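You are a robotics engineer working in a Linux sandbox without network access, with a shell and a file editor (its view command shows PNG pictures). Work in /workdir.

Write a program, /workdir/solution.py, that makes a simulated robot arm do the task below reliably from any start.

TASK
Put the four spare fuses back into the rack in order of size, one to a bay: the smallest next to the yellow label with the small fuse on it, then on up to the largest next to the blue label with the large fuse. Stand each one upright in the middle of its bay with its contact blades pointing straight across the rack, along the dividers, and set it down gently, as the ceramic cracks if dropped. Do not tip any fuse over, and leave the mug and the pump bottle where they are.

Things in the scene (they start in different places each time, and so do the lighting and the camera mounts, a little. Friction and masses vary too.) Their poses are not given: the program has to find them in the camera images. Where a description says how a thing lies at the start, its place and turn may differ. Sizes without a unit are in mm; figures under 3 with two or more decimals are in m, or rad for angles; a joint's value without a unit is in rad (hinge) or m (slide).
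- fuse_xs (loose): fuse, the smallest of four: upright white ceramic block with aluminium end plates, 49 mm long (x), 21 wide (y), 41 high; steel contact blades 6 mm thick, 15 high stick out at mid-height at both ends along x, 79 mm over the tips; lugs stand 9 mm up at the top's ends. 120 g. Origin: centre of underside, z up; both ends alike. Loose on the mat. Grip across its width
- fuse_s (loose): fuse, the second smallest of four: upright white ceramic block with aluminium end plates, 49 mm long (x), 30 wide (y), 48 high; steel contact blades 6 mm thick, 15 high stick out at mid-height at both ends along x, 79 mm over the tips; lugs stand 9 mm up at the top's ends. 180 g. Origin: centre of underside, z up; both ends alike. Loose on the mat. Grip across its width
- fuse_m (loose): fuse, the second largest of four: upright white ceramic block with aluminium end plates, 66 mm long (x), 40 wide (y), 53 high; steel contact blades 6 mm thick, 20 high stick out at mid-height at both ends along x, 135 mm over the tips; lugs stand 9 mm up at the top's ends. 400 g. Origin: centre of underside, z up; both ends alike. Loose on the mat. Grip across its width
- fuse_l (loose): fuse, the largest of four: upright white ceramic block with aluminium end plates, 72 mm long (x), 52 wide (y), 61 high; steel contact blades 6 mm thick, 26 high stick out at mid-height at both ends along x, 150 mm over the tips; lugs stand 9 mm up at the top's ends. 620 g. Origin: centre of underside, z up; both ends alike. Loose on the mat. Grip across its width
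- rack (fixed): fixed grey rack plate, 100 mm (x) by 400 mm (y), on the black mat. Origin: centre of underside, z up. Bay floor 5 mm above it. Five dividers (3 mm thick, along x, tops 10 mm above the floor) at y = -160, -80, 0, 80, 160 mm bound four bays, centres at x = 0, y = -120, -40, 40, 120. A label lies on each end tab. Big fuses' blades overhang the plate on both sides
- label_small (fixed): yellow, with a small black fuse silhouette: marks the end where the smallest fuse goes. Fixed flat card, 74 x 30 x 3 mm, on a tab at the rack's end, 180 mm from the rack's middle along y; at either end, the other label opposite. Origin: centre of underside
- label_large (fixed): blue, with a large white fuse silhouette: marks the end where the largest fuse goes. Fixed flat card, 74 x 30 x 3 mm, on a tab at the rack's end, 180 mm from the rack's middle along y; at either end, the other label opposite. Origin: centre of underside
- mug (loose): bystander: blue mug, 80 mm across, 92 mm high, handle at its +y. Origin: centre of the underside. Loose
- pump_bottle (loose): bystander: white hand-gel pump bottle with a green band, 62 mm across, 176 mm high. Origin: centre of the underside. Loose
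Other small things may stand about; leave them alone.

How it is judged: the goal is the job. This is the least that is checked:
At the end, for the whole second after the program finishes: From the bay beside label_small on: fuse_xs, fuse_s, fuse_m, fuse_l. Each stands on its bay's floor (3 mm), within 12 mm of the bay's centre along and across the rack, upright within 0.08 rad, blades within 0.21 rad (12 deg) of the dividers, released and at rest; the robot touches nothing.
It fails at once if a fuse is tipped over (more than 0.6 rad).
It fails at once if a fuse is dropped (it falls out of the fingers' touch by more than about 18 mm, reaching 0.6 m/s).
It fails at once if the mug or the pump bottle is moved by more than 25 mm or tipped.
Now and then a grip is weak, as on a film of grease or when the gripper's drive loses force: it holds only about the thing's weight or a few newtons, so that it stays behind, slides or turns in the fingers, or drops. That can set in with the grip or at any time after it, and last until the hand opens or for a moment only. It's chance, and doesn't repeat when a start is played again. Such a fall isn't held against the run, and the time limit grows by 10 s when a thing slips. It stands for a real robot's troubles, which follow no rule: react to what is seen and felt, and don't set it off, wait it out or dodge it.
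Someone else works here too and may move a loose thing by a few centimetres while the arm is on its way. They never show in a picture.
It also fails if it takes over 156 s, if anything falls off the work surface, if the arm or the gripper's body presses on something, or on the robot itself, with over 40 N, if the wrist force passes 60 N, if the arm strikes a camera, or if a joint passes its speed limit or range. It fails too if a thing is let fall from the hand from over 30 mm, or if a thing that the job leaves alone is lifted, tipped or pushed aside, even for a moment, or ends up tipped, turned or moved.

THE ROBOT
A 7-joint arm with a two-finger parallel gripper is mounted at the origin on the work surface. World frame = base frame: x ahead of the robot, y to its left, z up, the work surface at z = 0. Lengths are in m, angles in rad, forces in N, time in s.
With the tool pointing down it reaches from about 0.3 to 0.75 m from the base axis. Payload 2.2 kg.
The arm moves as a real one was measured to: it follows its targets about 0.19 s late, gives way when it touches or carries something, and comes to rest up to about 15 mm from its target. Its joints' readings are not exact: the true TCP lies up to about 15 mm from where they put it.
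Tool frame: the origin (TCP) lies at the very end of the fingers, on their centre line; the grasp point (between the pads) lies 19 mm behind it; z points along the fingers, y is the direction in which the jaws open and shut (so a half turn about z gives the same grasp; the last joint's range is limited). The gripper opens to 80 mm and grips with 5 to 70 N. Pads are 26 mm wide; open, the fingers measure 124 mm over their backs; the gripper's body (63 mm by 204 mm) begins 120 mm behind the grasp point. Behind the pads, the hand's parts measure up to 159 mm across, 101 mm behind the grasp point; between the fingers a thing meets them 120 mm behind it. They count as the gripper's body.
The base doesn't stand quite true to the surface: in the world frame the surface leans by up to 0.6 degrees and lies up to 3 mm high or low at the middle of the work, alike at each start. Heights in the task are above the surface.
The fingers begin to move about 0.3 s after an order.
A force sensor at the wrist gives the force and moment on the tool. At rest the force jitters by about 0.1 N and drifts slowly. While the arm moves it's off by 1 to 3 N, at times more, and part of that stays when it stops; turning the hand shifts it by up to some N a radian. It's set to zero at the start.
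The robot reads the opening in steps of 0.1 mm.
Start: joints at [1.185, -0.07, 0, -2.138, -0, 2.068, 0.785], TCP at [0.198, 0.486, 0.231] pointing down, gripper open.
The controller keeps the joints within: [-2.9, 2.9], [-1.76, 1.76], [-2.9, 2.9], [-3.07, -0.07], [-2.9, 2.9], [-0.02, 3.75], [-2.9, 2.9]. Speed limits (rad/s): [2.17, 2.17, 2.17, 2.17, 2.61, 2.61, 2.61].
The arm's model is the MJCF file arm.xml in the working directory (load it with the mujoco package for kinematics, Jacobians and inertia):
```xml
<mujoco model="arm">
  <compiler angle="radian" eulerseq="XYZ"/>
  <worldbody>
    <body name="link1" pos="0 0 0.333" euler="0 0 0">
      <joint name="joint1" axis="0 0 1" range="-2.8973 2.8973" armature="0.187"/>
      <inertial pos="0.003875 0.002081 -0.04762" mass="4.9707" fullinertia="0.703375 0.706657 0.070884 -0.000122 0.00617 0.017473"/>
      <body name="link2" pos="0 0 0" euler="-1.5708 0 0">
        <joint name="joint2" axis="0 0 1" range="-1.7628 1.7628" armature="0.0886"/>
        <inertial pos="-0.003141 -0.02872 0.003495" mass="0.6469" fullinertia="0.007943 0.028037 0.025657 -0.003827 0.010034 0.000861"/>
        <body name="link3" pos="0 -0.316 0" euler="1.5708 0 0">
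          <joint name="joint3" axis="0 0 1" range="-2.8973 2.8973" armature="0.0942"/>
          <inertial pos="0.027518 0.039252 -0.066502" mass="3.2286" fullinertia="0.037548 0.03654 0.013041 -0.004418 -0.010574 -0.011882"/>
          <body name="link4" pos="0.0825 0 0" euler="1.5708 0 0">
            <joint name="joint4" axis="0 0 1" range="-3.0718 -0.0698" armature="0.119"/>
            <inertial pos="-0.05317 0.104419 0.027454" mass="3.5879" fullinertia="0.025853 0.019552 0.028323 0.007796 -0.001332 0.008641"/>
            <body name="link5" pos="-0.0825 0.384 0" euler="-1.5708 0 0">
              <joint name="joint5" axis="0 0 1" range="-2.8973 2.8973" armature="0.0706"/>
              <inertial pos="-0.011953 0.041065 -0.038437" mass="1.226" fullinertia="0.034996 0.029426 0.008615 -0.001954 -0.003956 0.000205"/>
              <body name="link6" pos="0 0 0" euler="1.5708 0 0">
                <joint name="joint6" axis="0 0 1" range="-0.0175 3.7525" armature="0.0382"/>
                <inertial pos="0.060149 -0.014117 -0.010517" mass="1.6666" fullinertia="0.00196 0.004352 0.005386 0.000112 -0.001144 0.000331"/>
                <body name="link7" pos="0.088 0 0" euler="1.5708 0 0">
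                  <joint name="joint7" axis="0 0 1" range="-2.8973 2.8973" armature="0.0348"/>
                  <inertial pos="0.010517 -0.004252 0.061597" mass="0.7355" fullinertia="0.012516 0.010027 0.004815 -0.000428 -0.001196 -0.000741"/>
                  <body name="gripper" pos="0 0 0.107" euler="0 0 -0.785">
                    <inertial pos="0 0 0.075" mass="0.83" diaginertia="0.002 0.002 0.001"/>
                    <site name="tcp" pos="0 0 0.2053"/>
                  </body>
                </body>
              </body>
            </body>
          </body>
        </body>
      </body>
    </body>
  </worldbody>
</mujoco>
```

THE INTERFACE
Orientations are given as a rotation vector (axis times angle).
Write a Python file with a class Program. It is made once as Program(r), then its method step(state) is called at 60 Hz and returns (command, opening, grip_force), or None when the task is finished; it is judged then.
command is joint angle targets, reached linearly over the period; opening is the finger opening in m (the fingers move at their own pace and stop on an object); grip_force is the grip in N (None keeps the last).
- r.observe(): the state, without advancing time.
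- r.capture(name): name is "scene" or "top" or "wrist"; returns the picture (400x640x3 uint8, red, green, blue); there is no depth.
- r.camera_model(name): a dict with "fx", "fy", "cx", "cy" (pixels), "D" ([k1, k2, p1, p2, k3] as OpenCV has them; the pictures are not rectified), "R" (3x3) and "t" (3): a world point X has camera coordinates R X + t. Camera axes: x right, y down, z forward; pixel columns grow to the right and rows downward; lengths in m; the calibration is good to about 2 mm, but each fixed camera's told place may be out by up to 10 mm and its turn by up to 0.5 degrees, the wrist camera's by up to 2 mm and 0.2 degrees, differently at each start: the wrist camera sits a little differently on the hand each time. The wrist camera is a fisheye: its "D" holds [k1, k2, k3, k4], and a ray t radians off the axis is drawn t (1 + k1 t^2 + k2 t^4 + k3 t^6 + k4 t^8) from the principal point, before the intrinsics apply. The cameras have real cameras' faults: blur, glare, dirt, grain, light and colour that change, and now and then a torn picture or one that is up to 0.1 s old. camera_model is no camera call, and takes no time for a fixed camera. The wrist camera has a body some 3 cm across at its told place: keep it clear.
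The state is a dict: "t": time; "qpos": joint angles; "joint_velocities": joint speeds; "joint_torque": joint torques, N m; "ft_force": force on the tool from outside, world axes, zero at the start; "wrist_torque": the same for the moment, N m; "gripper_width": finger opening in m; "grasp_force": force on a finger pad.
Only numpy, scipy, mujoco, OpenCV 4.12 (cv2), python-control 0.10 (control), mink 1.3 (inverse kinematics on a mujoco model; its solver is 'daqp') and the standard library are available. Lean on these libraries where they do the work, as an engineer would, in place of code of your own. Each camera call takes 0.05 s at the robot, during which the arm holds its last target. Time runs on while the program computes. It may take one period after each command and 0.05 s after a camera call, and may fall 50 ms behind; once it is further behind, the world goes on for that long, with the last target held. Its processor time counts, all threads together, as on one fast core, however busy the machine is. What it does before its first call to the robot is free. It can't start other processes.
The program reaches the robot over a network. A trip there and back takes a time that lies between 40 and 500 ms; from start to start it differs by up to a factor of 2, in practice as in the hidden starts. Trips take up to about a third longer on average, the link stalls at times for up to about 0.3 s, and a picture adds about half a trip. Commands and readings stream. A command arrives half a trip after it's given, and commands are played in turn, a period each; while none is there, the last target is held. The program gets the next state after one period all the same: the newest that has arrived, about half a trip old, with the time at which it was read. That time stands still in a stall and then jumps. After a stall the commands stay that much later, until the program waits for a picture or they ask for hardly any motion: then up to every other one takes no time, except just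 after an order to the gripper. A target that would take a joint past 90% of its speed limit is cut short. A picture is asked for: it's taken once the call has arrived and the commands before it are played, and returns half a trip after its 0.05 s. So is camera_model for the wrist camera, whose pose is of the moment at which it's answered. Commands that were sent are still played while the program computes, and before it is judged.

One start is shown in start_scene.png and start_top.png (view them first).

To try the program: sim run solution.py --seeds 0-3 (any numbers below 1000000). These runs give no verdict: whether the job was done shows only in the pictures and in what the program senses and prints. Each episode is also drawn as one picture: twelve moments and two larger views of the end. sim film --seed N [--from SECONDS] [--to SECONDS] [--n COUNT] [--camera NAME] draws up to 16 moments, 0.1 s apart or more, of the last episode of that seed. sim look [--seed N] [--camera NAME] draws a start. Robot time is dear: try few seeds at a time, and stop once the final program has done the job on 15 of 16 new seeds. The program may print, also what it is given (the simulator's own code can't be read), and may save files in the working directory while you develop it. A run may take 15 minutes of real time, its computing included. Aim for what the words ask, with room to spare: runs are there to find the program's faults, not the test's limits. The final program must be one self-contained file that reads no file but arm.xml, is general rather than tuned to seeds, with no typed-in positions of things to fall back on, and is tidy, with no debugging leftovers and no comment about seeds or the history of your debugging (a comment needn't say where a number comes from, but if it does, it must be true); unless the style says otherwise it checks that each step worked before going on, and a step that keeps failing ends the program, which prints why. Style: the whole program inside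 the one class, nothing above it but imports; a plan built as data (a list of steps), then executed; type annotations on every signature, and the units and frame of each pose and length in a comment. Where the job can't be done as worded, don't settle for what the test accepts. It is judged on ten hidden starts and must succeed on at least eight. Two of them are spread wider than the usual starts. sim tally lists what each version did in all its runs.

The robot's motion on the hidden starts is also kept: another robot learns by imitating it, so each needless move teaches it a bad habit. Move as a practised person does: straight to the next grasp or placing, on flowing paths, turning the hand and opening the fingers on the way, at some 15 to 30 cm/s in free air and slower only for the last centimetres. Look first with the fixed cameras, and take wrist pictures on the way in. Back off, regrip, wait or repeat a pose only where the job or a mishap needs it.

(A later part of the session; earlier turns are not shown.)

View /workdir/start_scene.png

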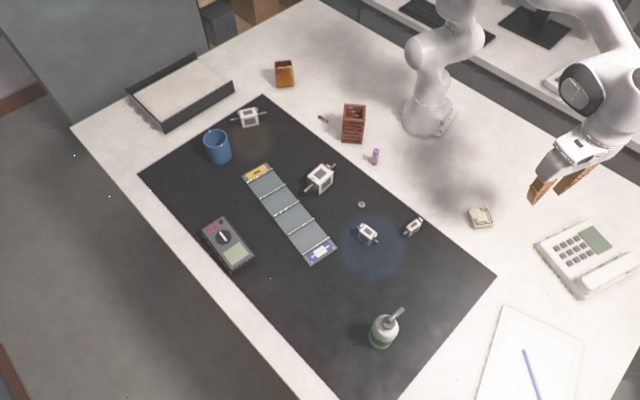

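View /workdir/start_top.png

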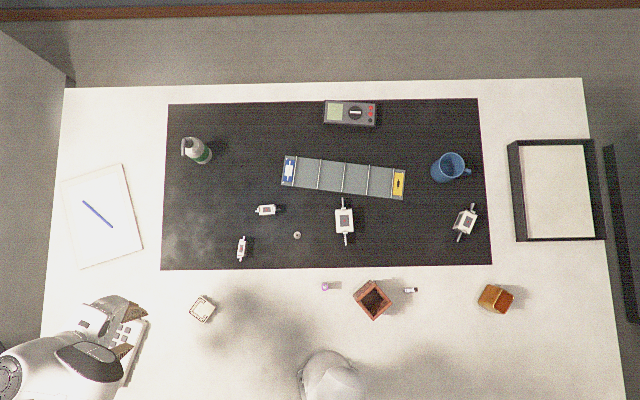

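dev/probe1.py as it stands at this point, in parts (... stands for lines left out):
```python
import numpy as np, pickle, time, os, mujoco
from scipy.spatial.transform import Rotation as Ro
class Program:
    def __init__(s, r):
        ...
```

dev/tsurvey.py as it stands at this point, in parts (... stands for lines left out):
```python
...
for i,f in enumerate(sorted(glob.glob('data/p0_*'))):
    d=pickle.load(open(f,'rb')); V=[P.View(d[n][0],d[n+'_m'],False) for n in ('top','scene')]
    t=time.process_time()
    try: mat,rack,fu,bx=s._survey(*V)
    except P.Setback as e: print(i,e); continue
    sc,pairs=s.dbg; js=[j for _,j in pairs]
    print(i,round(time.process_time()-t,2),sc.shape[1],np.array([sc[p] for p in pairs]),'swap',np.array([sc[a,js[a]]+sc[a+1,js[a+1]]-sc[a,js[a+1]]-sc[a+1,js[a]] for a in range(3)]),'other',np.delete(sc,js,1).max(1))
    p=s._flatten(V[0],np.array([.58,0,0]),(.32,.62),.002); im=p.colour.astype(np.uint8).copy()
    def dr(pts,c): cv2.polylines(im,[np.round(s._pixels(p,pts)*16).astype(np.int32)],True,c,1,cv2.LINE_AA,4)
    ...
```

```bash
cd /workdir; python - <<'E'
head=open('dev/head.txt').read(); v=open('dev/vision.txt').read()
head=head.replace('''    FUSES = {''','''    class Step(NamedTuple):
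        action: str  # "pick", "place" or "check"
        name: str  # the fuse, or "rack"

    FUSES = {''')
head+='''    BAY_SLACK = (0.008, 0.14)  # m, rad: a fuse further than this from true in its bay is set again

    RATE = 60  # Hz
    TRIES = 4  # setbacks with one fuse before giving up
    GRIP = 45.0  # N
    CRUISE, APPROACH, CREEP = 0.27, 0.12, 0.025  # m/s
    TURN = 1.2  # rad/s, of the hand
    CLUTTER = 0.17  # m, TCP height kept beyond the mat, where unmapped things stand
    # How the arm gives way, for feedforward: springs at the joints (N m/rad) and at the flange
    # (N/m, N m/rad), dry friction and the gravity it leaves uncompensated (N m).
    JOINT_SPRINGS = np.diag([40.0, 30.0, 50.0, 25.0, 35.0, 25.0, 10.0])
    FLANGE_SPRINGS = np.diag([400.0, 400.0, 400.0, 15.0, 15.0, 15.0])
    FRICTION = np.array([0.35, 0.7, 0.3, 0.5, 0.3, 0.7, 0.3])
    SAG = np.array([-0.1, -1.1, 0.0, 0.65, 0.0, 0.22, -0.05])

    def __init__(self, r: Any) -> None:
        self.robot = r
        self.arm = mujoco.MjModel.from_xml_path("arm.xml")
        self.readings = mink.Configuration(self.arm)
        self.limits = [mink.ConfigurationLimit(self.arm)]
        self.reach = mink.FrameTask("tcp", "site", position_cost=1.0, orientation_cost=0.5)
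        self.posture = mink.PostureTask(self.arm, cost=[0, 0, 0.02, 0, 0, 0, 0])  # elbow upright
        self.posture.set_target(np.zeros(7))

        self.state = r.observe()
        self.lens = r.camera_model("wrist")
        to_camera = np.vstack([np.c_[self.lens["R"], self.lens["t"]], (0, 0, 0, 1)])
        self.hand_to_camera = to_camera @ self._matrix(self._hand())  # 4x4, m
        self.joints = mink.Configuration(self.arm, np.array(self.state["qpos"]))  # where the joints should be
        self.target = self._hand()  # pose the hand should have
        self.heading = np.zeros(7)  # -1 to 1, the way each joint last went
        self.lead = np.zeros(7)  # rad, feedforward on top of the joints' targets
        self.load = 0.0  # kg in the hand
        self.opening = 0.08  # m
        self.lifts = deque([0.0], maxlen=8)  # N, the latest upward forces on the tool

        self.mat = np.empty((0, 2))  # m, world xy of its corners
        self.rack = np.zeros(6)  # pose
        self.fuses: dict[str, np.ndarray] = {}  # poses
        self.bystanders = np.empty((0, 7))  # boxes, see _boxes
        self.ground = 0.0  # m, world z of the surface where it was last seen
        self.doubt = 0.03  # m, how far the map may be off for the hand
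        self.held: str | None = None
        self.in_hand = np.eye(4)  # 4x4, m: the held fuse in the hand frame
        self.placed: set[str] = set()
        self.plan: deque[Program.Step] = deque()
        self.commands = self._run()

    def step(self, state: dict) -> tuple[np.ndarray, float, float] | None:
        self.state = state
        self.lifts.append(state["ft_force"][2])
        joints = next(self.commands, None)
        return None if joints is None else (joints, self.opening, self.GRIP)

    # ------------------------------------------------------------------ the plan

    def _run(self) -> Iterator[np.ndarray]:
        """Look, make the plan and carry it out; a setback puts the steps that mend it in front."""
        setbacks: Counter[str] = Counter()
        actions = {"pick": self._pick, "place": self._place, "check": self._check}
        while not self.plan:
            try:
                self._survey(self._fixed_view("top"), self._fixed_view("scene"))
                self.plan.extend(self._make_plan())
            except self.Setback as why:
                setbacks["survey"] += 1
                if setbacks["survey"] >= self.TRIES:
                    print(f"stopped: {why}")
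                    return
        while self.plan:
            step = self.plan.popleft()
            try:
                yield from actions[step.action](step.name)
            except self.Setback as why:
                print(f"{self.state['t']:.1f} s: {step.action} {step.name}: {why}")
                setbacks[step.name] += 1
                if setbacks[step.name] >= self.TRIES:
                    print(f"stopped: {step.action} {step.name} keeps failing: {why}")
                    return
                self.plan.appendleft(step)
                if step.action == "place" and self.held is None:
                    self.plan.appendleft(self.Step("pick", step.name))
        print("done: the four fuses stand in their bays")

    def _make_plan(self) -> list[Step]:
        """Pick and place steps in the shortest order in which no fuse is in another's way."""
        bays = {name: self._bay(name) for name in self.FUSES}

        def crowding(name: str, at: np.ndarray, other: str, other_at: np.ndarray) -> float:
            fuse = self.FUSES[name]
            points = np.vstack([self._hand_points(fuse.width + 0.03) + (0, 0, fuse.grip), self._fuse_points(fuse)])
            gap = self._clearance(self._apply(self._matrix(at), points), self._fuse_boxes(other, other_at))
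            return 50 * max(0.0, 0.025 - gap)

        first = {(a, b): crowding(a, self.fuses[a], b, self.fuses[b]) + crowding(a, bays[a], b, self.fuses[b])
                 + crowding(b, self.fuses[b], a, bays[a]) for a, b in permutations(self.FUSES, 2)}

        def cost(order: tuple[str, ...]) -> float:
            stops = [self.target] + [pose for name in order for pose in (self.fuses[name], bays[name])]
            length = np.linalg.norm(np.diff(np.array(stops)[:, :2], axis=0), axis=1).sum()
            return length + sum(first[pair] for pair in combinations(order, 2))

        order = min(permutations(self.FUSES), key=cost)
        return [self.Step(action, name) for name in order for action in ("pick", "place")] + [self.Step("check", "rack")]

    # ------------------------------------------------------------------ the steps

    def _pick(self, name: str) -> Iterator[np.ndarray]:
        """Go over the fuse, look, go down and close on it."""
        fuse = self.FUSES[name]
        self.placed.discard(name)
        grasp, opening = self._choose_grasp(name)
        for _ in range(3):
            hover = grasp.copy()
            hover[2] = self.fuses[name][2] + fuse.height + self.LUG + 0.04
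            yield from self._travel(hover, opening)
            self._find_from_above(name)
            grasp, opening = self._choose_grasp(name)
            if np.linalg.norm(grasp[:2] - hover[:2]) < 0.035 and np.abs(grasp[3:] - hover[3:]).max() < 0.45:
                break
        else:
            raise self.Setback("it is somewhere else at each look")

        self.opening = opening
        lined_up = grasp.copy()
        lined_up[2] = min(self.target[2], self.fuses[name][2] + fuse.height + self.LUG + 0.012)
        free = np.mean(self.lifts)
        path = self._smooth([self.target, lined_up, grasp], [self.APPROACH] * 2, 0.35)
        if (yield from self._follow(path, lambda: np.mean(self.lifts) - free > 7)):
            yield from self._relax()
            raise self.Setback("the fingers met something on the way down")

        self.opening = 0.0
        yield from self._hold(2.5, lambda: self.state["grasp_force"] > 0.7 * self.GRIP)
        width, force = self.state["gripper_width"], self.state["grasp_force"]
        if abs(width - fuse.width) > 0.004 or force < 0.7 * self.GRIP:
            yield from self._release(opening)
            raise self.Setback(f"no firm grip: {force:.0f} N at {width * 1000:.0f} mm")
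        in_hand = self._pose(np.linalg.inv(self._matrix(self._hand())) @ self._matrix(self._facing(self.fuses[name])))
        in_hand[[1, 3, 5]] = 0.0  # the jaws centre and square it
        self.held, self.in_hand, self.load = name, self._matrix(in_hand), fuse.mass

    def _place(self, name: str) -> Iterator[np.ndarray]:
        """Carry the held fuse over its bay, look, set it down and let go."""
        fuse = self.FUSES[name]
        hover = self._hand_for(self._bay(name))
        hover[2] = max(hover[2] + 0.045, self._safe_heights(hover[None], fuse.width, self.doubt, 0.01)[0])
        if (yield from self._travel(hover, 0.0, lambda: self._lost() or self._slack())):
            if not self._lost() and not self._room_below():
                yield from self._travel(hover, 0.0, self._lost)
            else:
                yield from self._put_down()
        if self._lost():
            yield from self._put_down()

        view = self._find_rack_from_above()
        self._find_in_hand(view)
        self._review(view)
        goal = self._hand_for(self._bay(name))
        yield from self._lower(goal)
        hand = self._hand()
        self.fuses[name] = self._pose(self._matrix(hand) @ self.in_hand)
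        if not self._lost() and (hand[2] - goal[2] > 0.007 or not self._true_in_bay(name)):
            self.load = fuse.mass
            raise self.Setback("it did not come down in the middle of the bay's floor")
        self.fuses[name][2:5] = self._bay(name)[2], 0.0, 0.0
        yield from self._release(fuse.width + 0.018)
        self.placed.add(name)

    def _check(self, name: str) -> Iterator[np.ndarray]:
        """Draw back above the rack and see that each fuse stands true."""
        above = self.target.copy()
        above[2] = self.ground + 0.17
        yield from self._follow(self._smooth([self.target, above], [0.2], 0.45))
        yield from self._hold(0.1)
        unseen = self._review(self._find_rack_from_above(), report=True)
        if self.plan:
            return
        if unseen:
            raise self.Setback(f"cannot make out {', '.join(unseen)} in the {name}")

    def _review(self, view: View, report: bool = False) -> list[str]:
        """Measure the placed fuses and plan to set again any that is off; returns those not made out."""
        unseen = []
        for name in sorted(self.placed):
            pose = self._locate(view, name, self.fuses[name], 0.05 if report else 0.0)
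            if pose is None:
                unseen.append(name)
                continue
            self.fuses[name] = pose
            if report:
                x, y, *_, yaw = self._off_bay(name)
                print(f"{name}: {x * 1000:+.1f} mm across, {y * 1000:+.1f} mm along, {np.degrees(yaw):+.1f} deg")
            if not self._true_in_bay(name):
                print(f"{name} is off its place and will be set again")
                self.placed.discard(name)
                steps = [step for step in self.plan if step.action != "check"]
                self.plan = deque(steps + [self.Step("pick", name), self.Step("place", name), self.Step("check", "rack")])
        return unseen

    def _put_down(self) -> Iterator[np.ndarray]:
        """The grip has failed: stand the fuse on the mat if it is still held, and open the hand."""
        name = self.held
        pose = self._pose(self._matrix(self.target) @ self.in_hand)
        pose[2:5] = self.ground, 0.0, 0.0
        why = "it slipped out of the fingers"
        if self._lost():
            pose[:2] = self.last_held[:2]
        else:
            why = "the grip went slack, so it was stood on the mat"
            yield from self._lower(self._hand_for(pose))
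        self.fuses[name] = pose
        yield from self._release(min(0.08, self.FUSES[name].width + 0.03))
        raise self.Setback(why)

    def _lower(self, goal: np.ndarray) -> Iterator[np.ndarray]:
        """Bring the hand down towards the pose `goal` until what it holds is felt to stand."""
        carrying = np.mean(self.lifts)

        def standing() -> bool:
            return np.mean(self.lifts) - carrying > (3.0 if self._hand()[2] < goal[2] + 0.006 else 8.0)

        lined_up, near, beyond = (goal + (0, 0, rise, 0, 0, 0) for rise in (0.025, 0.007, -0.016))
        lined_up[2] = min(lined_up[2], self.target[2])
        near[2] = min(near[2], self.target[2])
        path = self._smooth([self.target, lined_up, near, beyond], [self.APPROACH, self.APPROACH, self.CREEP], 0.35)
        if not (yield from self._follow(path, standing, braking=0.05)):
            yield from self._hold(0.8, standing)
        self.load = 0.0
        yield from self._relax()

    def _release(self, opening: float) -> Iterator[np.ndarray]:
        """Open the fingers to `opening` (m) and see that they did."""
        self.opening, self.held, self.load = opening, None, 0.0

        def free() -> bool:
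            return self.state["gripper_width"] > opening - 0.012 and self.state["grasp_force"] < 2

        if not (yield from self._hold(2.5, free)):
            raise self.Setback("the fingers do not open")

    def _lost(self) -> bool:
        """Whether the fingers have closed past the held fuse's width."""
        lost = self.state["gripper_width"] < self.FUSES[self.held].width - 0.005
        if not lost:
            self.last_held = self._hand()
        return lost

    def _slack(self) -> bool:
        return self.state["grasp_force"] < 0.3 * self.GRIP

    def _room_below(self) -> bool:
        """Whether the held fuse could be stood on the mat right where it is."""
        fuse = self.FUSES[self.held]
        points = self._apply(self._matrix(self.target), self._carried_points(fuse.width + 0.03))
        points[:, 2] += self.ground - points[:, 2].min()
        return self._on_mat(self.target) and self._clearance(points, self._boxes(self.held)) > 0.008

    # ------------------------------------------------------------------ where the hand goes

    def _bay(self, name: str) -> np.ndarray:
        """Pose of the fuse standing in its bay, turned so that the wrist camera faces outward."""
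        centre = self._apply(self._matrix(self.rack), np.array([0.0, self.BAY_Y[name], self.FLOOR]))
        return np.r_[centre, 0.0, 0.0, self._nearest_turn(self.rack[5], np.arctan2(self.rack[1], self.rack[0]))]

    def _off_bay(self, name: str) -> np.ndarray:
        """The fuse's pose in its bay's frame."""
        off = self._pose(np.linalg.inv(self._matrix(self._bay(name))) @ self._matrix(self.fuses[name]))
        off[5] = self._nearest_turn(off[5], 0.0)
        return off

    def _true_in_bay(self, name: str) -> bool:
        off = np.abs(self._off_bay(name))
        return off[:2].max() < self.BAY_SLACK[0] and off[5] < self.BAY_SLACK[1]

    def _facing(self, pose: np.ndarray) -> np.ndarray:
        """A fuse's pose, turned half about its own z if that brings its yaw nearer the hand's."""
        if np.cos(pose[5] - self.target[5]) >= 0:
            return pose
        return self._pose(self._matrix(pose) @ np.diag([-1.0, -1.0, 1.0, 1.0]))

    def _hand_for(self, pose: np.ndarray) -> np.ndarray:
        """The hand's pose that gives the held fuse the pose `pose`."""
        hand = self._pose(self._matrix(pose) @ np.linalg.inv(self.in_hand))
        hand[5] = self._nearest_turn(hand[5], pose[5])
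        return hand

    def _choose_grasp(self, name: str) -> tuple[np.ndarray, float]:
        """Hand pose and opening (m) across the fuse's width: least turning and leaning that keeps clear."""
        fuse, pose, bay = self.FUSES[name], self.fuses[name], self._bay(name)
        rack, things = np.split(self._boxes(name), [1])
        ahead = self._nearest_turn(pose[5], np.arctan2(pose[1], pose[0]))
        options = []
        for yaw, pitch, room in product(ahead + np.pi * np.arange(-1, 2), (0, -0.2, 0.2, -0.4, 0.4), (0.04, 0.022)):
            opening = min(0.08, fuse.width + room)
            grasp = np.r_[self._apply(self._matrix(pose), np.array([0, 0, fuse.grip + 0.019])), 0.0, pitch, yaw]
            grasp[:3] = self._apply(self._matrix(grasp), np.array([0, 0, -0.019]))
            points = self._apply(self._matrix(grasp), self._hand_points(opening))
            if self._clearance(points, rack) < 0.006 and name not in self.placed:
                grasp[2] = max(grasp[2], self.ground + self.DIVIDER + 0.005)
            cost = (abs(yaw - self.target[5]) + abs(yaw - bay[5]) + 6 * abs(pitch) + 20 * (0.04 - room)
                    + 400 * max(0.0, 0.012 - self._clearance(points, things)))
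            options.append((cost, grasp, opening))
        for _, grasp, opening in sorted(options, key=lambda option: option[0]):
            if self._reachable(grasp) and self._reachable(bay + (0, 0, 0.06, 0, grasp[4], 0)):
                return grasp, opening
        raise self.Setback("it is out of reach")

    def _fuse_boxes(self, name: str, pose: np.ndarray) -> np.ndarray:
        """Boxes (see _boxes) round a fuse's body and blades."""
        fuse = self.FUSES[name]
        return np.array([(*pose[:2], pose[5], fuse.length / 2 + 0.005, fuse.width / 2, 0, fuse.height + self.LUG + self.FLOOR),
                         (*pose[:2], pose[5], fuse.span / 2, 0.003, 0, (fuse.height + fuse.blade) / 2 + self.FLOOR)])

    def _boxes(self, but: str | None) -> np.ndarray:
        """All that stands about but one fuse, the rack first.

        Rows of x, y (m, world), yaw, half length, half width, corner radius, height above the surface (m).
        """
        return np.vstack([(*self.rack[:2], self.rack[5], *self.RACK_HALF, 0, self.DIVIDER), self.bystanders,
                          *[self._fuse_boxes(name, pose) for name, pose in self.fuses.items() if name != but]])

    @staticmethod
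    def _gaps(points: np.ndarray, boxes: np.ndarray) -> np.ndarray:
        """Level distance (m) from each point (m, world) to each box."""
        x, y = points[..., 0, None] - boxes[:, 0], points[..., 1, None] - boxes[:, 1]
        cos, sin = np.cos(boxes[:, 2]), np.sin(boxes[:, 2])
        along, across = np.abs(x * cos + y * sin) - boxes[:, 3], np.abs(y * cos - x * sin) - boxes[:, 4]
        return np.hypot(np.maximum(along, 0), np.maximum(across, 0)) - boxes[:, 5]

    def _clearance(self, points: np.ndarray, boxes: np.ndarray) -> float:
        """Least distance (m) from points (m, world) to boxes."""
        return float(np.maximum(self._gaps(points, boxes), points[:, 2, None] - self.ground - boxes[:, 6]).min())

    def _hand_points(self, opening: float) -> np.ndarray:
        """Points (m, hand frame) on the fingers at an opening (m), the gripper's body and the camera."""
        fingers = [(x, side * (opening / 2 + depth * np.interp(z, (0, 0.038, 0.12), (0.012, 0.022, 0.04))), z)
                   for x, side, depth, z in product((-0.013, 0.013), (1, -1), (0, 1), np.linspace(0, 0.12, 7))]
        body = [(x, y, 0.139) for x, y in product((-0.032, 0, 0.032), np.linspace(-0.102, 0.102, 9))]
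        camera = np.linalg.inv(self.hand_to_camera)[:3, 3] + self._corners(0.02, 0.02, -0.02)
        return np.vstack([fingers, body, camera])

    @staticmethod
    def _fuse_points(fuse: Fuse) -> np.ndarray:
        """Points (m, own frame) on the undersides of a fuse's body and blades."""
        body = [(x * fuse.length / 2, y * fuse.width / 2, 0) for x, y in product((-1, 0, 1), repeat=2)]
        return np.array(body + [(x * fuse.span / 2, 0, (fuse.height - fuse.blade) / 2) for x in (-1, -0.75, 0.75, 1)])

    def _carried_points(self, opening: float) -> np.ndarray:
        """Points (m, hand frame) on the hand and what it holds."""
        if self.held is None:
            return self._hand_points(opening)
        return np.vstack([self._hand_points(opening), self._apply(self.in_hand, self._fuse_points(self.FUSES[self.held]))])

    def _on_mat(self, pose: np.ndarray) -> bool:
        return cv2.pointPolygonTest(self.mat.astype(np.float32), tuple(pose[:2]), False) > 0

    def _safe_heights(self, poses: np.ndarray, opening: float, beside: float, above: float) -> np.ndarray:
        """Lowest TCP z (m, world) at each hand pose that stays `above` (m) all that is within `beside` (m)."""
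        boxes = self._boxes(self.held)
        offsets = self._carried_points(opening) @ Rotation.from_euler("xyz", poses[:, 3:]).as_matrix().transpose(0, 2, 1)
        tops = np.where(self._gaps(poses[:, None, :3] + offsets, boxes) < beside, boxes[:, 6], 0).max(-1)
        return self.ground + above + (tops - offsets[..., 2]).max(-1)

    # ------------------------------------------------------------------ moving

    def _travel(self, goal: np.ndarray, opening: float, stop: Callable[[], bool] = bool) -> Generator[np.ndarray, None, bool]:
        """One arch to the pose `goal`, clear of everything, setting the opening (m) on the way.

        Returns whether `stop` cut it short.
        """
        share = np.linspace(0, 1, 25)
        poses = self.target + share[:, None] * (goal - self.target)
        heights = self._safe_heights(poses, max(opening, self.state["gripper_width"]), 0.025, 0.018)
        heights = np.maximum(heights, [self.ground + (0 if self._on_mat(pose) else self.CLUTTER) for pose in poses])
        if self.held:  # straight up until the fingers would be clear of a fuse that stayed behind
            heights[0] = max(heights[0], self.ground + self.FUSES[self.held].height + self.LUG + 0.012)
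        heights[0] = max(heights[0], self.target[2])
        far = np.linalg.norm(goal[:2] - self.target[:2]) > 0.08
        heights[-1] = max(heights[-1], goal[2] + (0.02 if far else 0.0))
        outline = np.c_[np.r_[share, 0, 1], np.r_[heights, -1, -1]]
        ridge = np.sort(ConvexHull(outline).vertices)[:-2]
        poses[:, 2] = heights
        path = self._smooth([self.target, *poses[ridge], goal], [0.2] + [self.CRUISE] * (len(ridge) - 1) + [0.15], 0.5)
        risen = np.argmax(path[:, 2] > min(heights[0], path[:, 2].max()) - 0.015)
        if (yield from self._follow(path, stop, orders={risen: opening})):
            return True
        return (yield from self._hold(0.12, stop))

    def _smooth(self, poses: list[np.ndarray], speeds: list[float], blend: float) -> np.ndarray:
        """Hand poses, one per period, through `poses` at `speeds` (m/s), corners rounded over `blend` (s)."""
        corners = np.array(poses)
        legs = np.diff(corners, axis=0)
        times = np.r_[0, np.cumsum(np.maximum(np.linalg.norm(legs[:, :3], axis=1) / speeds,
                                              np.linalg.norm(legs[:, 3:], axis=1) / self.TURN) + 1e-6)]
        window = np.hanning(int(blend * self.RATE))
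        ticks = np.arange(2 - len(window), times[-1] * self.RATE + len(window)) / self.RATE
        return np.column_stack([np.convolve(np.interp(ticks, times, column), window / window.sum(), "valid")
                                for column in corners.T])

    def _follow(self, path: np.ndarray, stop: Callable[[], bool] = bool, braking: float = 0.25,
                orders: dict[int, float] | None = None) -> Generator[np.ndarray, None, bool]:
        """Play hand poses, with `orders` of openings (m) by index; brakes over `braking` (s) if `stop` says so."""
        for index, pose in enumerate(path):
            if stop():
                for place in index - 1 + np.cumsum(np.linspace(1, 0, int(braking * self.RATE))):
                    yield self._command(np.array([np.interp(place, range(len(path)), column) for column in path.T]))
                return True
            self.opening = (orders or {}).get(index, self.opening)
            yield self._command(pose)
        return False

    def _hold(self, seconds: float, stop: Callable[[], bool] = bool) -> Generator[np.ndarray, None, bool]:
        """Stay put for up to `seconds`; returns whether `stop` ended it."""
        for _ in range(int(seconds * self.RATE)):
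            if stop():
                return True
            yield self._command(self.target)
        return False

    def _relax(self) -> Iterator[np.ndarray]:
        """Stop pressing: take the target back to the height at which the hand was stopped."""
        for height in np.linspace(self.target[2], self._hand()[2], 4)[1:]:
            yield self._command(np.r_[self.target[:2], height, self.target[3:]], moving=False)

    def _solve(self, joints: mink.Configuration, pose: np.ndarray, rounds: int) -> None:
        """Move a joint configuration towards the hand pose."""
        self.reach.set_target(mink.SE3.from_matrix(self._matrix(pose) @ np.diag([1.0, -1.0, -1.0, 1.0])))
        for _ in range(rounds):
            velocity = mink.solve_ik(joints, [self.reach, self.posture], 1.0, "daqp", damping=1e-4, limits=self.limits)
            joints.integrate_inplace(velocity, 1.0)

    def _reachable(self, pose: np.ndarray) -> bool:
        """Whether the arm can take the hand pose, its yaw as given, with the joints well in range."""
        bearing = np.arctan2(pose[1], pose[0])
        last = bearing + np.pi / 4 - pose[5]
        if abs(last) > 2.7:
            return False
        joints = mink.Configuration(self.arm, np.array([bearing, 0.4, 0.0, -2.0, 0.0, 2.4, last]))
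        self._solve(joints, pose, 6)
        spare = np.minimum(joints.q - self.arm.jnt_range[:, 0], self.arm.jnt_range[:, 1] - joints.q).min()
        return np.linalg.norm(self.reach.compute_error(joints)) < 0.003 and spare > 0.1 and joints.q[3] < -0.6

    def _command(self, pose: np.ndarray, moving: bool = True) -> np.ndarray:
        """Joint targets (rad) that hold the hand at the pose against friction, sag and load."""
        self.target, before = pose, self.joints.q
        self._solve(self.joints, pose, 1)
        self.heading = np.clip(self.heading + (self.joints.q - before) / 0.002, -1, 1) * moving
        flange, tcp = np.zeros((6, 7)), np.zeros((3, 7))
        mujoco.mj_jacBody(self.arm, self.joints.data, flange[:3], flange[3:], self.arm.body("gripper").id)
        mujoco.mj_jacSite(self.arm, self.joints.data, tcp, None, self.arm.site("tcp").id)
        torque = self.FRICTION * self.heading + self.SAG + 9.81 * self.load * tcp[2]
        lead = np.linalg.solve(self.JOINT_SPRINGS + flange.T @ self.FLANGE_SPRINGS @ flange, torque)
        self.lead += 0.25 * (lead - self.lead)
        return self.joints.q + self.lead

    def _hand(self) -> np.ndarray:
        """The hand's pose by the latest joint readings."""
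        self.readings.update(np.asarray(self.state["qpos"]))
        tool = self.readings.get_transform_frame_to_world("tcp", "site").as_matrix()
        return self._pose(tool @ np.diag([1.0, -1.0, -1.0, 1.0]))

'''
head=head.replace("from collections import deque","from collections import Counter, deque").replace("import permutations, product","import combinations, permutations, product").replace("Callable, Iterator","Callable, Generator, Iterator").replace("from scipy.spatial.transform","from scipy.spatial import ConvexHull\nfrom scipy.spatial.transform")
head=head.replace("        self.placed: set","        self.last_held = self.target  # pose of the hand when it last felt the fuse\n        self.placed: set")

# vision edits
v=v.replace('''    def _flatten(''','''    def _fixed_view(self, camera: str) -> View:
        return self.View(self.robot.capture(camera), self.robot.camera_model(camera), False)

    def _wrist_view(self) -> View:
        """A wrist picture, posed by the joint readings that come back with it."""
        image = self.robot.capture("wrist")
        self.state = self.robot.observe()
        self.lifts.extend([self.state["ft_force"][2]] * self.lifts.maxlen)
        to_camera = self.hand_to_camera @ np.linalg.inv(self._matrix(self._hand()))
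        return self.View(image, {**self.lens, "R": to_camera[:3, :3], "t": to_camera[:3, 3]}, True)

    def _flatten(''',1)
a=v.index('    def _rack_faces'); b=v.index('    def _match')
v=v[:a]+'''    @staticmethod
    def _drum(radius: float, *heights: float) -> np.ndarray:
        """Points (m, own frame) round an upright cylinder at each of the heights."""
        return np.array([(radius * np.cos(a), radius * np.sin(a), z) for z in heights for a in np.arange(16) * np.pi / 8])

'''+v[b:]
v=v.replace("self._rack_faces()","[(self._corners(*self.RACK_HALF, self.FLOOR), 1.0)]")
v=v.replace("yaws: np.ndarray, avoid: np.ndarray = np.empty((0, 2)))","yaws: np.ndarray, margin: float = 0.012, avoid: np.ndarray = np.empty((0, 2)))")
v=v.replace("int(0.012 / patch.cell)","int(margin / patch.cell)")
v=v.replace("but not at `avoid` (xy in m, world).","but not at `avoid` (xy in m, world).\n        The thing is taken to have a dark `margin` (m) round it.")
v=v.replace("cv2.dilate((sketch > 0).astype(np.float32), disc)","cv2.dilate((sketch > 0).astype(np.float32), disc)")
v=v.replace('''            scores = cv2.matchTemplate(window, cv2.GaussianBlur(sketch, (0, 0), 0.6), cv2.TM_CCOEFF_NORMED, mask=mask)
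''','''            scores = cv2.matchTemplate(window, cv2.GaussianBlur(sketch, (0, 0), 0.6), cv2.TM_CCOEFF_NORMED, mask=mask)
''')
v=v.replace("-> tuple[np.ndarray, np.ndarray, dict[str, np.ndarray], np.ndarray]:","-> None:").replace("Read the fixed cameras: mat outline (xy in m, world), rack pose, fuse poses, bystanders' boxes.","Make the map from the fixed cameras: the mat, the rack, the bystanders and the fuses.")
a=v.index("        mat = self._find_mat(ground)"); b=v.index("    def _find_mat")
v=v[:a]+'''        self.mat = self._find_mat(ground)
        self.rack = self._find_rack(top, ground, self.mat)
        centre = np.r_[self.mat.mean(0), 0.05]
        patches = [self._flatten(view, centre, tuple(np.ptp(self.mat, axis=0) / 2 + 0.06), 0.003) for view in (top, scene)]
        self.bystanders = self._find_bystanders(patches, self.mat, self.rack)
        self.fuses = self._find_fuses(patches, self.mat, self.rack)

'''+v[b:]
v=v.replace(" for _ in (0,)","")
a=v.index("        boxes = []"); b=v.index("    def _find_fuses")
v=v[:a]+'''
        def find(channel: int, faces: list[tuple[np.ndarray, float]]) -> np.ndarray:
            tints = [(p.colour[..., channel] - np.delete(p.colour, channel, 2).max(2)) / (p.grey + 40) for p in patches]
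            both = np.minimum(*[cv2.GaussianBlur(t - np.median(t[inside]), (0, 0), 7) for t in tints]) * inside
            row, column = np.unravel_index(both.argmax(), both.shape)
            guess = np.r_[patches[0].corner[:2] + patches[0].cell * np.array([column, row]), np.zeros(4)]
            return self._match(patches[0]._replace(grey=tints[0]), faces, guess, 0.04, np.zeros(1))[1][:2]

        mug = find(2, [(self._drum(0.04, 0.0, 0.092), 1.0)])
        bottle = find(1, [(self._drum(0.031, 0.025, 0.075), 1.0), (self._drum(0.031, 0.075), 0.01)])
        # The radii take in the mug's handle and the bottle's spout, whichever way they point.
        return np.array([(*mug, 0, 0, 0, 0.068, 0.092), (*bottle, 0, 0, 0, 0.045, 0.18)])

'''+v[b:]
a=v.index("        scores, poses = np.zeros"); b=v.index("        pairs = list(")
v=v[:a]+'''        coarse = top._replace(grey=cv2.pyrDown(top.grey), cell=2 * top.cell)
        rough = [[self._match(coarse, sketches[i], spot, 0.02, np.radians(np.arange(0, 180, 20))) for i in (0, 2)]
                 for spot in spots if self._gaps(spot, self.bystanders).min() > 0]
        scores, poses = np.zeros((len(sketches), len(rough))), {}
        for (j, starts), (i, faces) in product(enumerate(rough), enumerate(sketches)):
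            promise, guess = starts[i // 2]
            if promise > 0.6:
                above, poses[i, j] = self._match(top, faces, guess, 0.01, guess[5] + np.radians([-12, -4, 4, 12]))
                aside, _ = self._match(scene, faces, poses[i, j], 0.03, poses[i, j][5:])
                scores[i, j] = 0.7 * above + 0.3 * aside
'''+v[b:]
v=v.replace('''        if len(spots) < len(self.FUSES):
            raise self.Setback("fewer than four things show on the mat")
''','').replace("if min(scores[pair] for pair in pairs) < 0.55:","if sum(scores[pair] > 0.65 for pair in pairs) < len(self.FUSES):")
v+='''
    def _locate(self, view: View, name: str, guess: np.ndarray, reach: float, pitch: float = 0.02) -> np.ndarray | None:
        """A fuse's pose in a wrist picture, or None if it is not made out.

        It is sought at the pose `guess`, pitched by about `pitch` (rad), then within `reach` (m) at any yaw.
        """
        fuse = self.FUSES[name]
        x, y = fuse.length / 2, fuse.width / 2
        top = self._apply(self._matrix(guess), np.array([0, 0, fuse.height]))
        patch = self._flatten(view, top, (max(reach, 0.03) + 0.07,) * 2, 0.001)
        coarse = patch._replace(grey=cv2.pyrDown(patch.colour[..., 1]), cell=2 * patch.cell)
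        faces = [(self._corners(x, y, fuse.height), 1.0),
                 (self._corners(x * self.PLATE[0], y * self.PLATE[1], fuse.height), 0.5), (self._drum(0.0035, fuse.height), 0.3)]
        others = np.array([pose[:2] for other, pose in self.fuses.items() if other != name])
        spread = np.array([0.005, 0.005, 0.01, 0.02, pitch, 0.15])
        searches = [(0.03, np.radians([-10, 0, 10]))] + [(reach, np.radians(np.arange(-90, 90, 12)))] * (reach > 0)
        best = (0.0, guess)
        for distance, turns in searches:
            likeness, pose = self._match(coarse, faces, guess, distance, guess[5] + turns, 0.0, others)
            pose[3:5] = guess[3:5]
            share, pose = self._fit(patch, self._fuse_edges(fuse), pose, spread, (0.004, 0.0025, 0.002))
            self.note("locate", name, round(likeness, 2), round(share, 2), pose - guess)
            if share > best[0]:
                best = (share, pose)
            if share > 0.7:
                break
        return best[1] if best[0] > 0.5 else None

    def _find_from_above(self, name: str) -> None:
        """Measure the fuse under the hand, and the loose ones beside it, with the wrist camera."""
        for reach in (0.07, 0.14):
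            view = self._wrist_view()
            pose = self._locate(view, name, np.r_[self.fuses[name][:3], 0, 0, self.fuses[name][5]], reach)
            if pose is not None:
                break
        else:
            raise self.Setback("it is not to be seen standing near where it was")
        rise = pose[2] - self.fuses[name][2]
        self.ground += rise
        for thing in (self.rack, *self.fuses.values()) if self.doubt > 0.02 else ():
            thing[2] += rise
        self.fuses[name] = pose
        for other, guess in self.fuses.items():
            if other != name and other not in self.placed and np.linalg.norm(guess[:2] - pose[:2]) < 0.16:
                found = self._locate(view, other, guess, 0.0)
                self.fuses[other] = guess if found is None else found

    def _find_rack_from_above(self) -> View:
        """Measure the rack with the wrist camera and shift the map to suit; returns the picture."""
        edges = self._rim(*self.RACK_HALF, self.FLOOR, 0.005, True)
        for _ in range(3):
            view = self._wrist_view()
            patch = self._flatten(view, self.rack[:3] + (0, 0, self.FLOOR), (0.26, 0.26), 0.0015)
            coarse = patch._replace(grey=cv2.pyrDown(cv2.pyrDown(patch.grey)), cell=4 * patch.cell)
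            _, guess = self._match(coarse, [(self._corners(*self.RACK_HALF, self.FLOOR), 1.0)], self.rack,
                                   self.doubt + 0.01, self.rack[5:])
            share, rack = self._fit(patch, edges, guess, np.array([0.01, 0.01, 0.01, 0.01, 0.01, 0.03]),
                                    (0.012, 0.006, 0.003))
            self.note("rack", round(share, 2), rack - self.rack)
            if share > 0.45:
                break
        else:
            raise self.Setback("the rack is not clear in the wrist picture")
        shift = rack[:3] - self.rack[:3]
        for pose in self.fuses.values():
            pose[:3] += shift
        self.bystanders[:, :2] += shift[:2]
        self.mat += shift[:2]
        self.rack, self.ground, self.doubt = rack, rack[2], 0.012
        return view

    def _find_in_hand(self, view: View) -> None:
        """Measure how the held fuse lies in the fingers, in case it has slid or turned."""
        hand = self._matrix(self._hand())
        guess = self._pose(hand @ self.in_hand)
        pose = self._locate(view, self.held, guess, 0.0, pitch=0.15)
        if pose is None:
            return
        felt, seen = self._pose(self.in_hand), self._pose(np.linalg.inv(hand) @ self._matrix(pose))
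        self.note("inhand", felt, seen)
        if abs(seen[4] - felt[4]) > 0.12 or np.linalg.norm(seen[:3] - felt[:3]) > 0.006:
            seen[[3, 5]] = 0.0
            self.in_hand = self._matrix(seen)

    def note(self, *a):
        pass
'''
open('solution.py','w').write(head+v)
E
sed -i 's/try: mat,rack,fu,bx=s._survey(\*V)/try: s._survey(*V); mat,rack,fu,bx=s.mat,s.rack,s.fuses,s.bystanders/; s/np.delete(sc,js,1).max(1)/np.delete(sc,js,1).max(1,initial=0)/' dev/tsurvey.py
OMP_NUM_THREADS=1 python dev/tsurvey.py solution
```

View /workdir/pics/a.png

```text
0 1.41 9 [0.9  0.9  0.89 0.78] swap [0.25 0.57 0.34] other [0.61 0.65 0.67 0.65]
1 1.32 9 [0.87 0.92 0.78 0.82] swap [0.32 0.46 0.25] other [0.62 0.66 0.64 0.61]
2 1.29 9 [0.88 0.87 0.91 0.9 ] swap [0.29 0.49 0.37] other [0.66 0.7  0.7  0.66]
3 1.24 8 [0.91 0.92 0.87 0.93] swap [0.28 0.46 0.43] other [0.58 0.65 0.64 0.64]
4 1.16 8 [0.85 0.87 0.9  0.9 ] swap [0.27 1.06 0.32] other [0.65 0.69 0.68 0.64]
5 1.41 9 [0.87 0.88 0.87 0.89] swap [0.2  1.07 0.26] other [0.6  0.66 0.65 0.65]
6 1.05 7 [0.92 0.83 0.89 0.91] swap [0.31 0.45 0.37] other [0.57 0.64 0.67 0.65]
7 1.29 9 [0.88 0.92 0.92 0.92] swap [0.24 0.53 0.35] other [0.66 0.66 0.66 0.65]
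8 1.32 9 [0.9  0.89 0.8  0.92] swap [0.29 0.41 0.29] other [0.57 0.64 0.65 0.63]
9 1.42 9 [0.88 0.91 0.77 0.9 ] swap [0.31 0.4  0.24] other [0.6  0.66 0.65 0.64]
10 1.42 9 [0.85 0.9  0.91 0.92] swap [0.2  1.13 0.33] other [0.61 0.69 0.64 0.64]
11 1.32 8 [0.89 0.94 0.9  0.92] swap [0.26 0.49 0.31] other [0.57 0.65 0.67 0.65]
12 1.12 7 [0.9  0.89 0.89 0.88] swap [0.3  0.54 0.26] other [0.6  0.68 0.66 0.64]
13 1.19 8 [0.92 0.88 0.89 0.91] swap [0.24 0.5  0.35] other [0.62 0.7  0.67 0.62]
14 1.44 9 [0.9  0.89 0.9  0.92] swap [0.19 0.49 0.37] other [0.69 0.64 0.65 0.63]
15 1.52 10 [0.91 0.9  0.87 0.9 ] swap [0.24 0.49 0.31] other [0.62 0.65 0.65 0.62]
16 1.31 9 [0.87 0.88 0.92 0.89] swap [0.23 0.56 0.33] other [0.66 0.67 0.63 0.62]
17 1.32 9 [0.88 0.87 0.89 0.91] swap [0.3  0.52 0.31] other [0.59 0.67 0.66 0.63]
18 1.18 6 [0.88 0.89 0.9  0.91] swap [0.24 0.55 0.37] other [0.61 0.68 0.69 0.65]
19 1.52 10 [0.89 0.84 0.89 0.83] swap [0.16 0.42 0.33] other [0.61 0.68 0.66 0.63]
```

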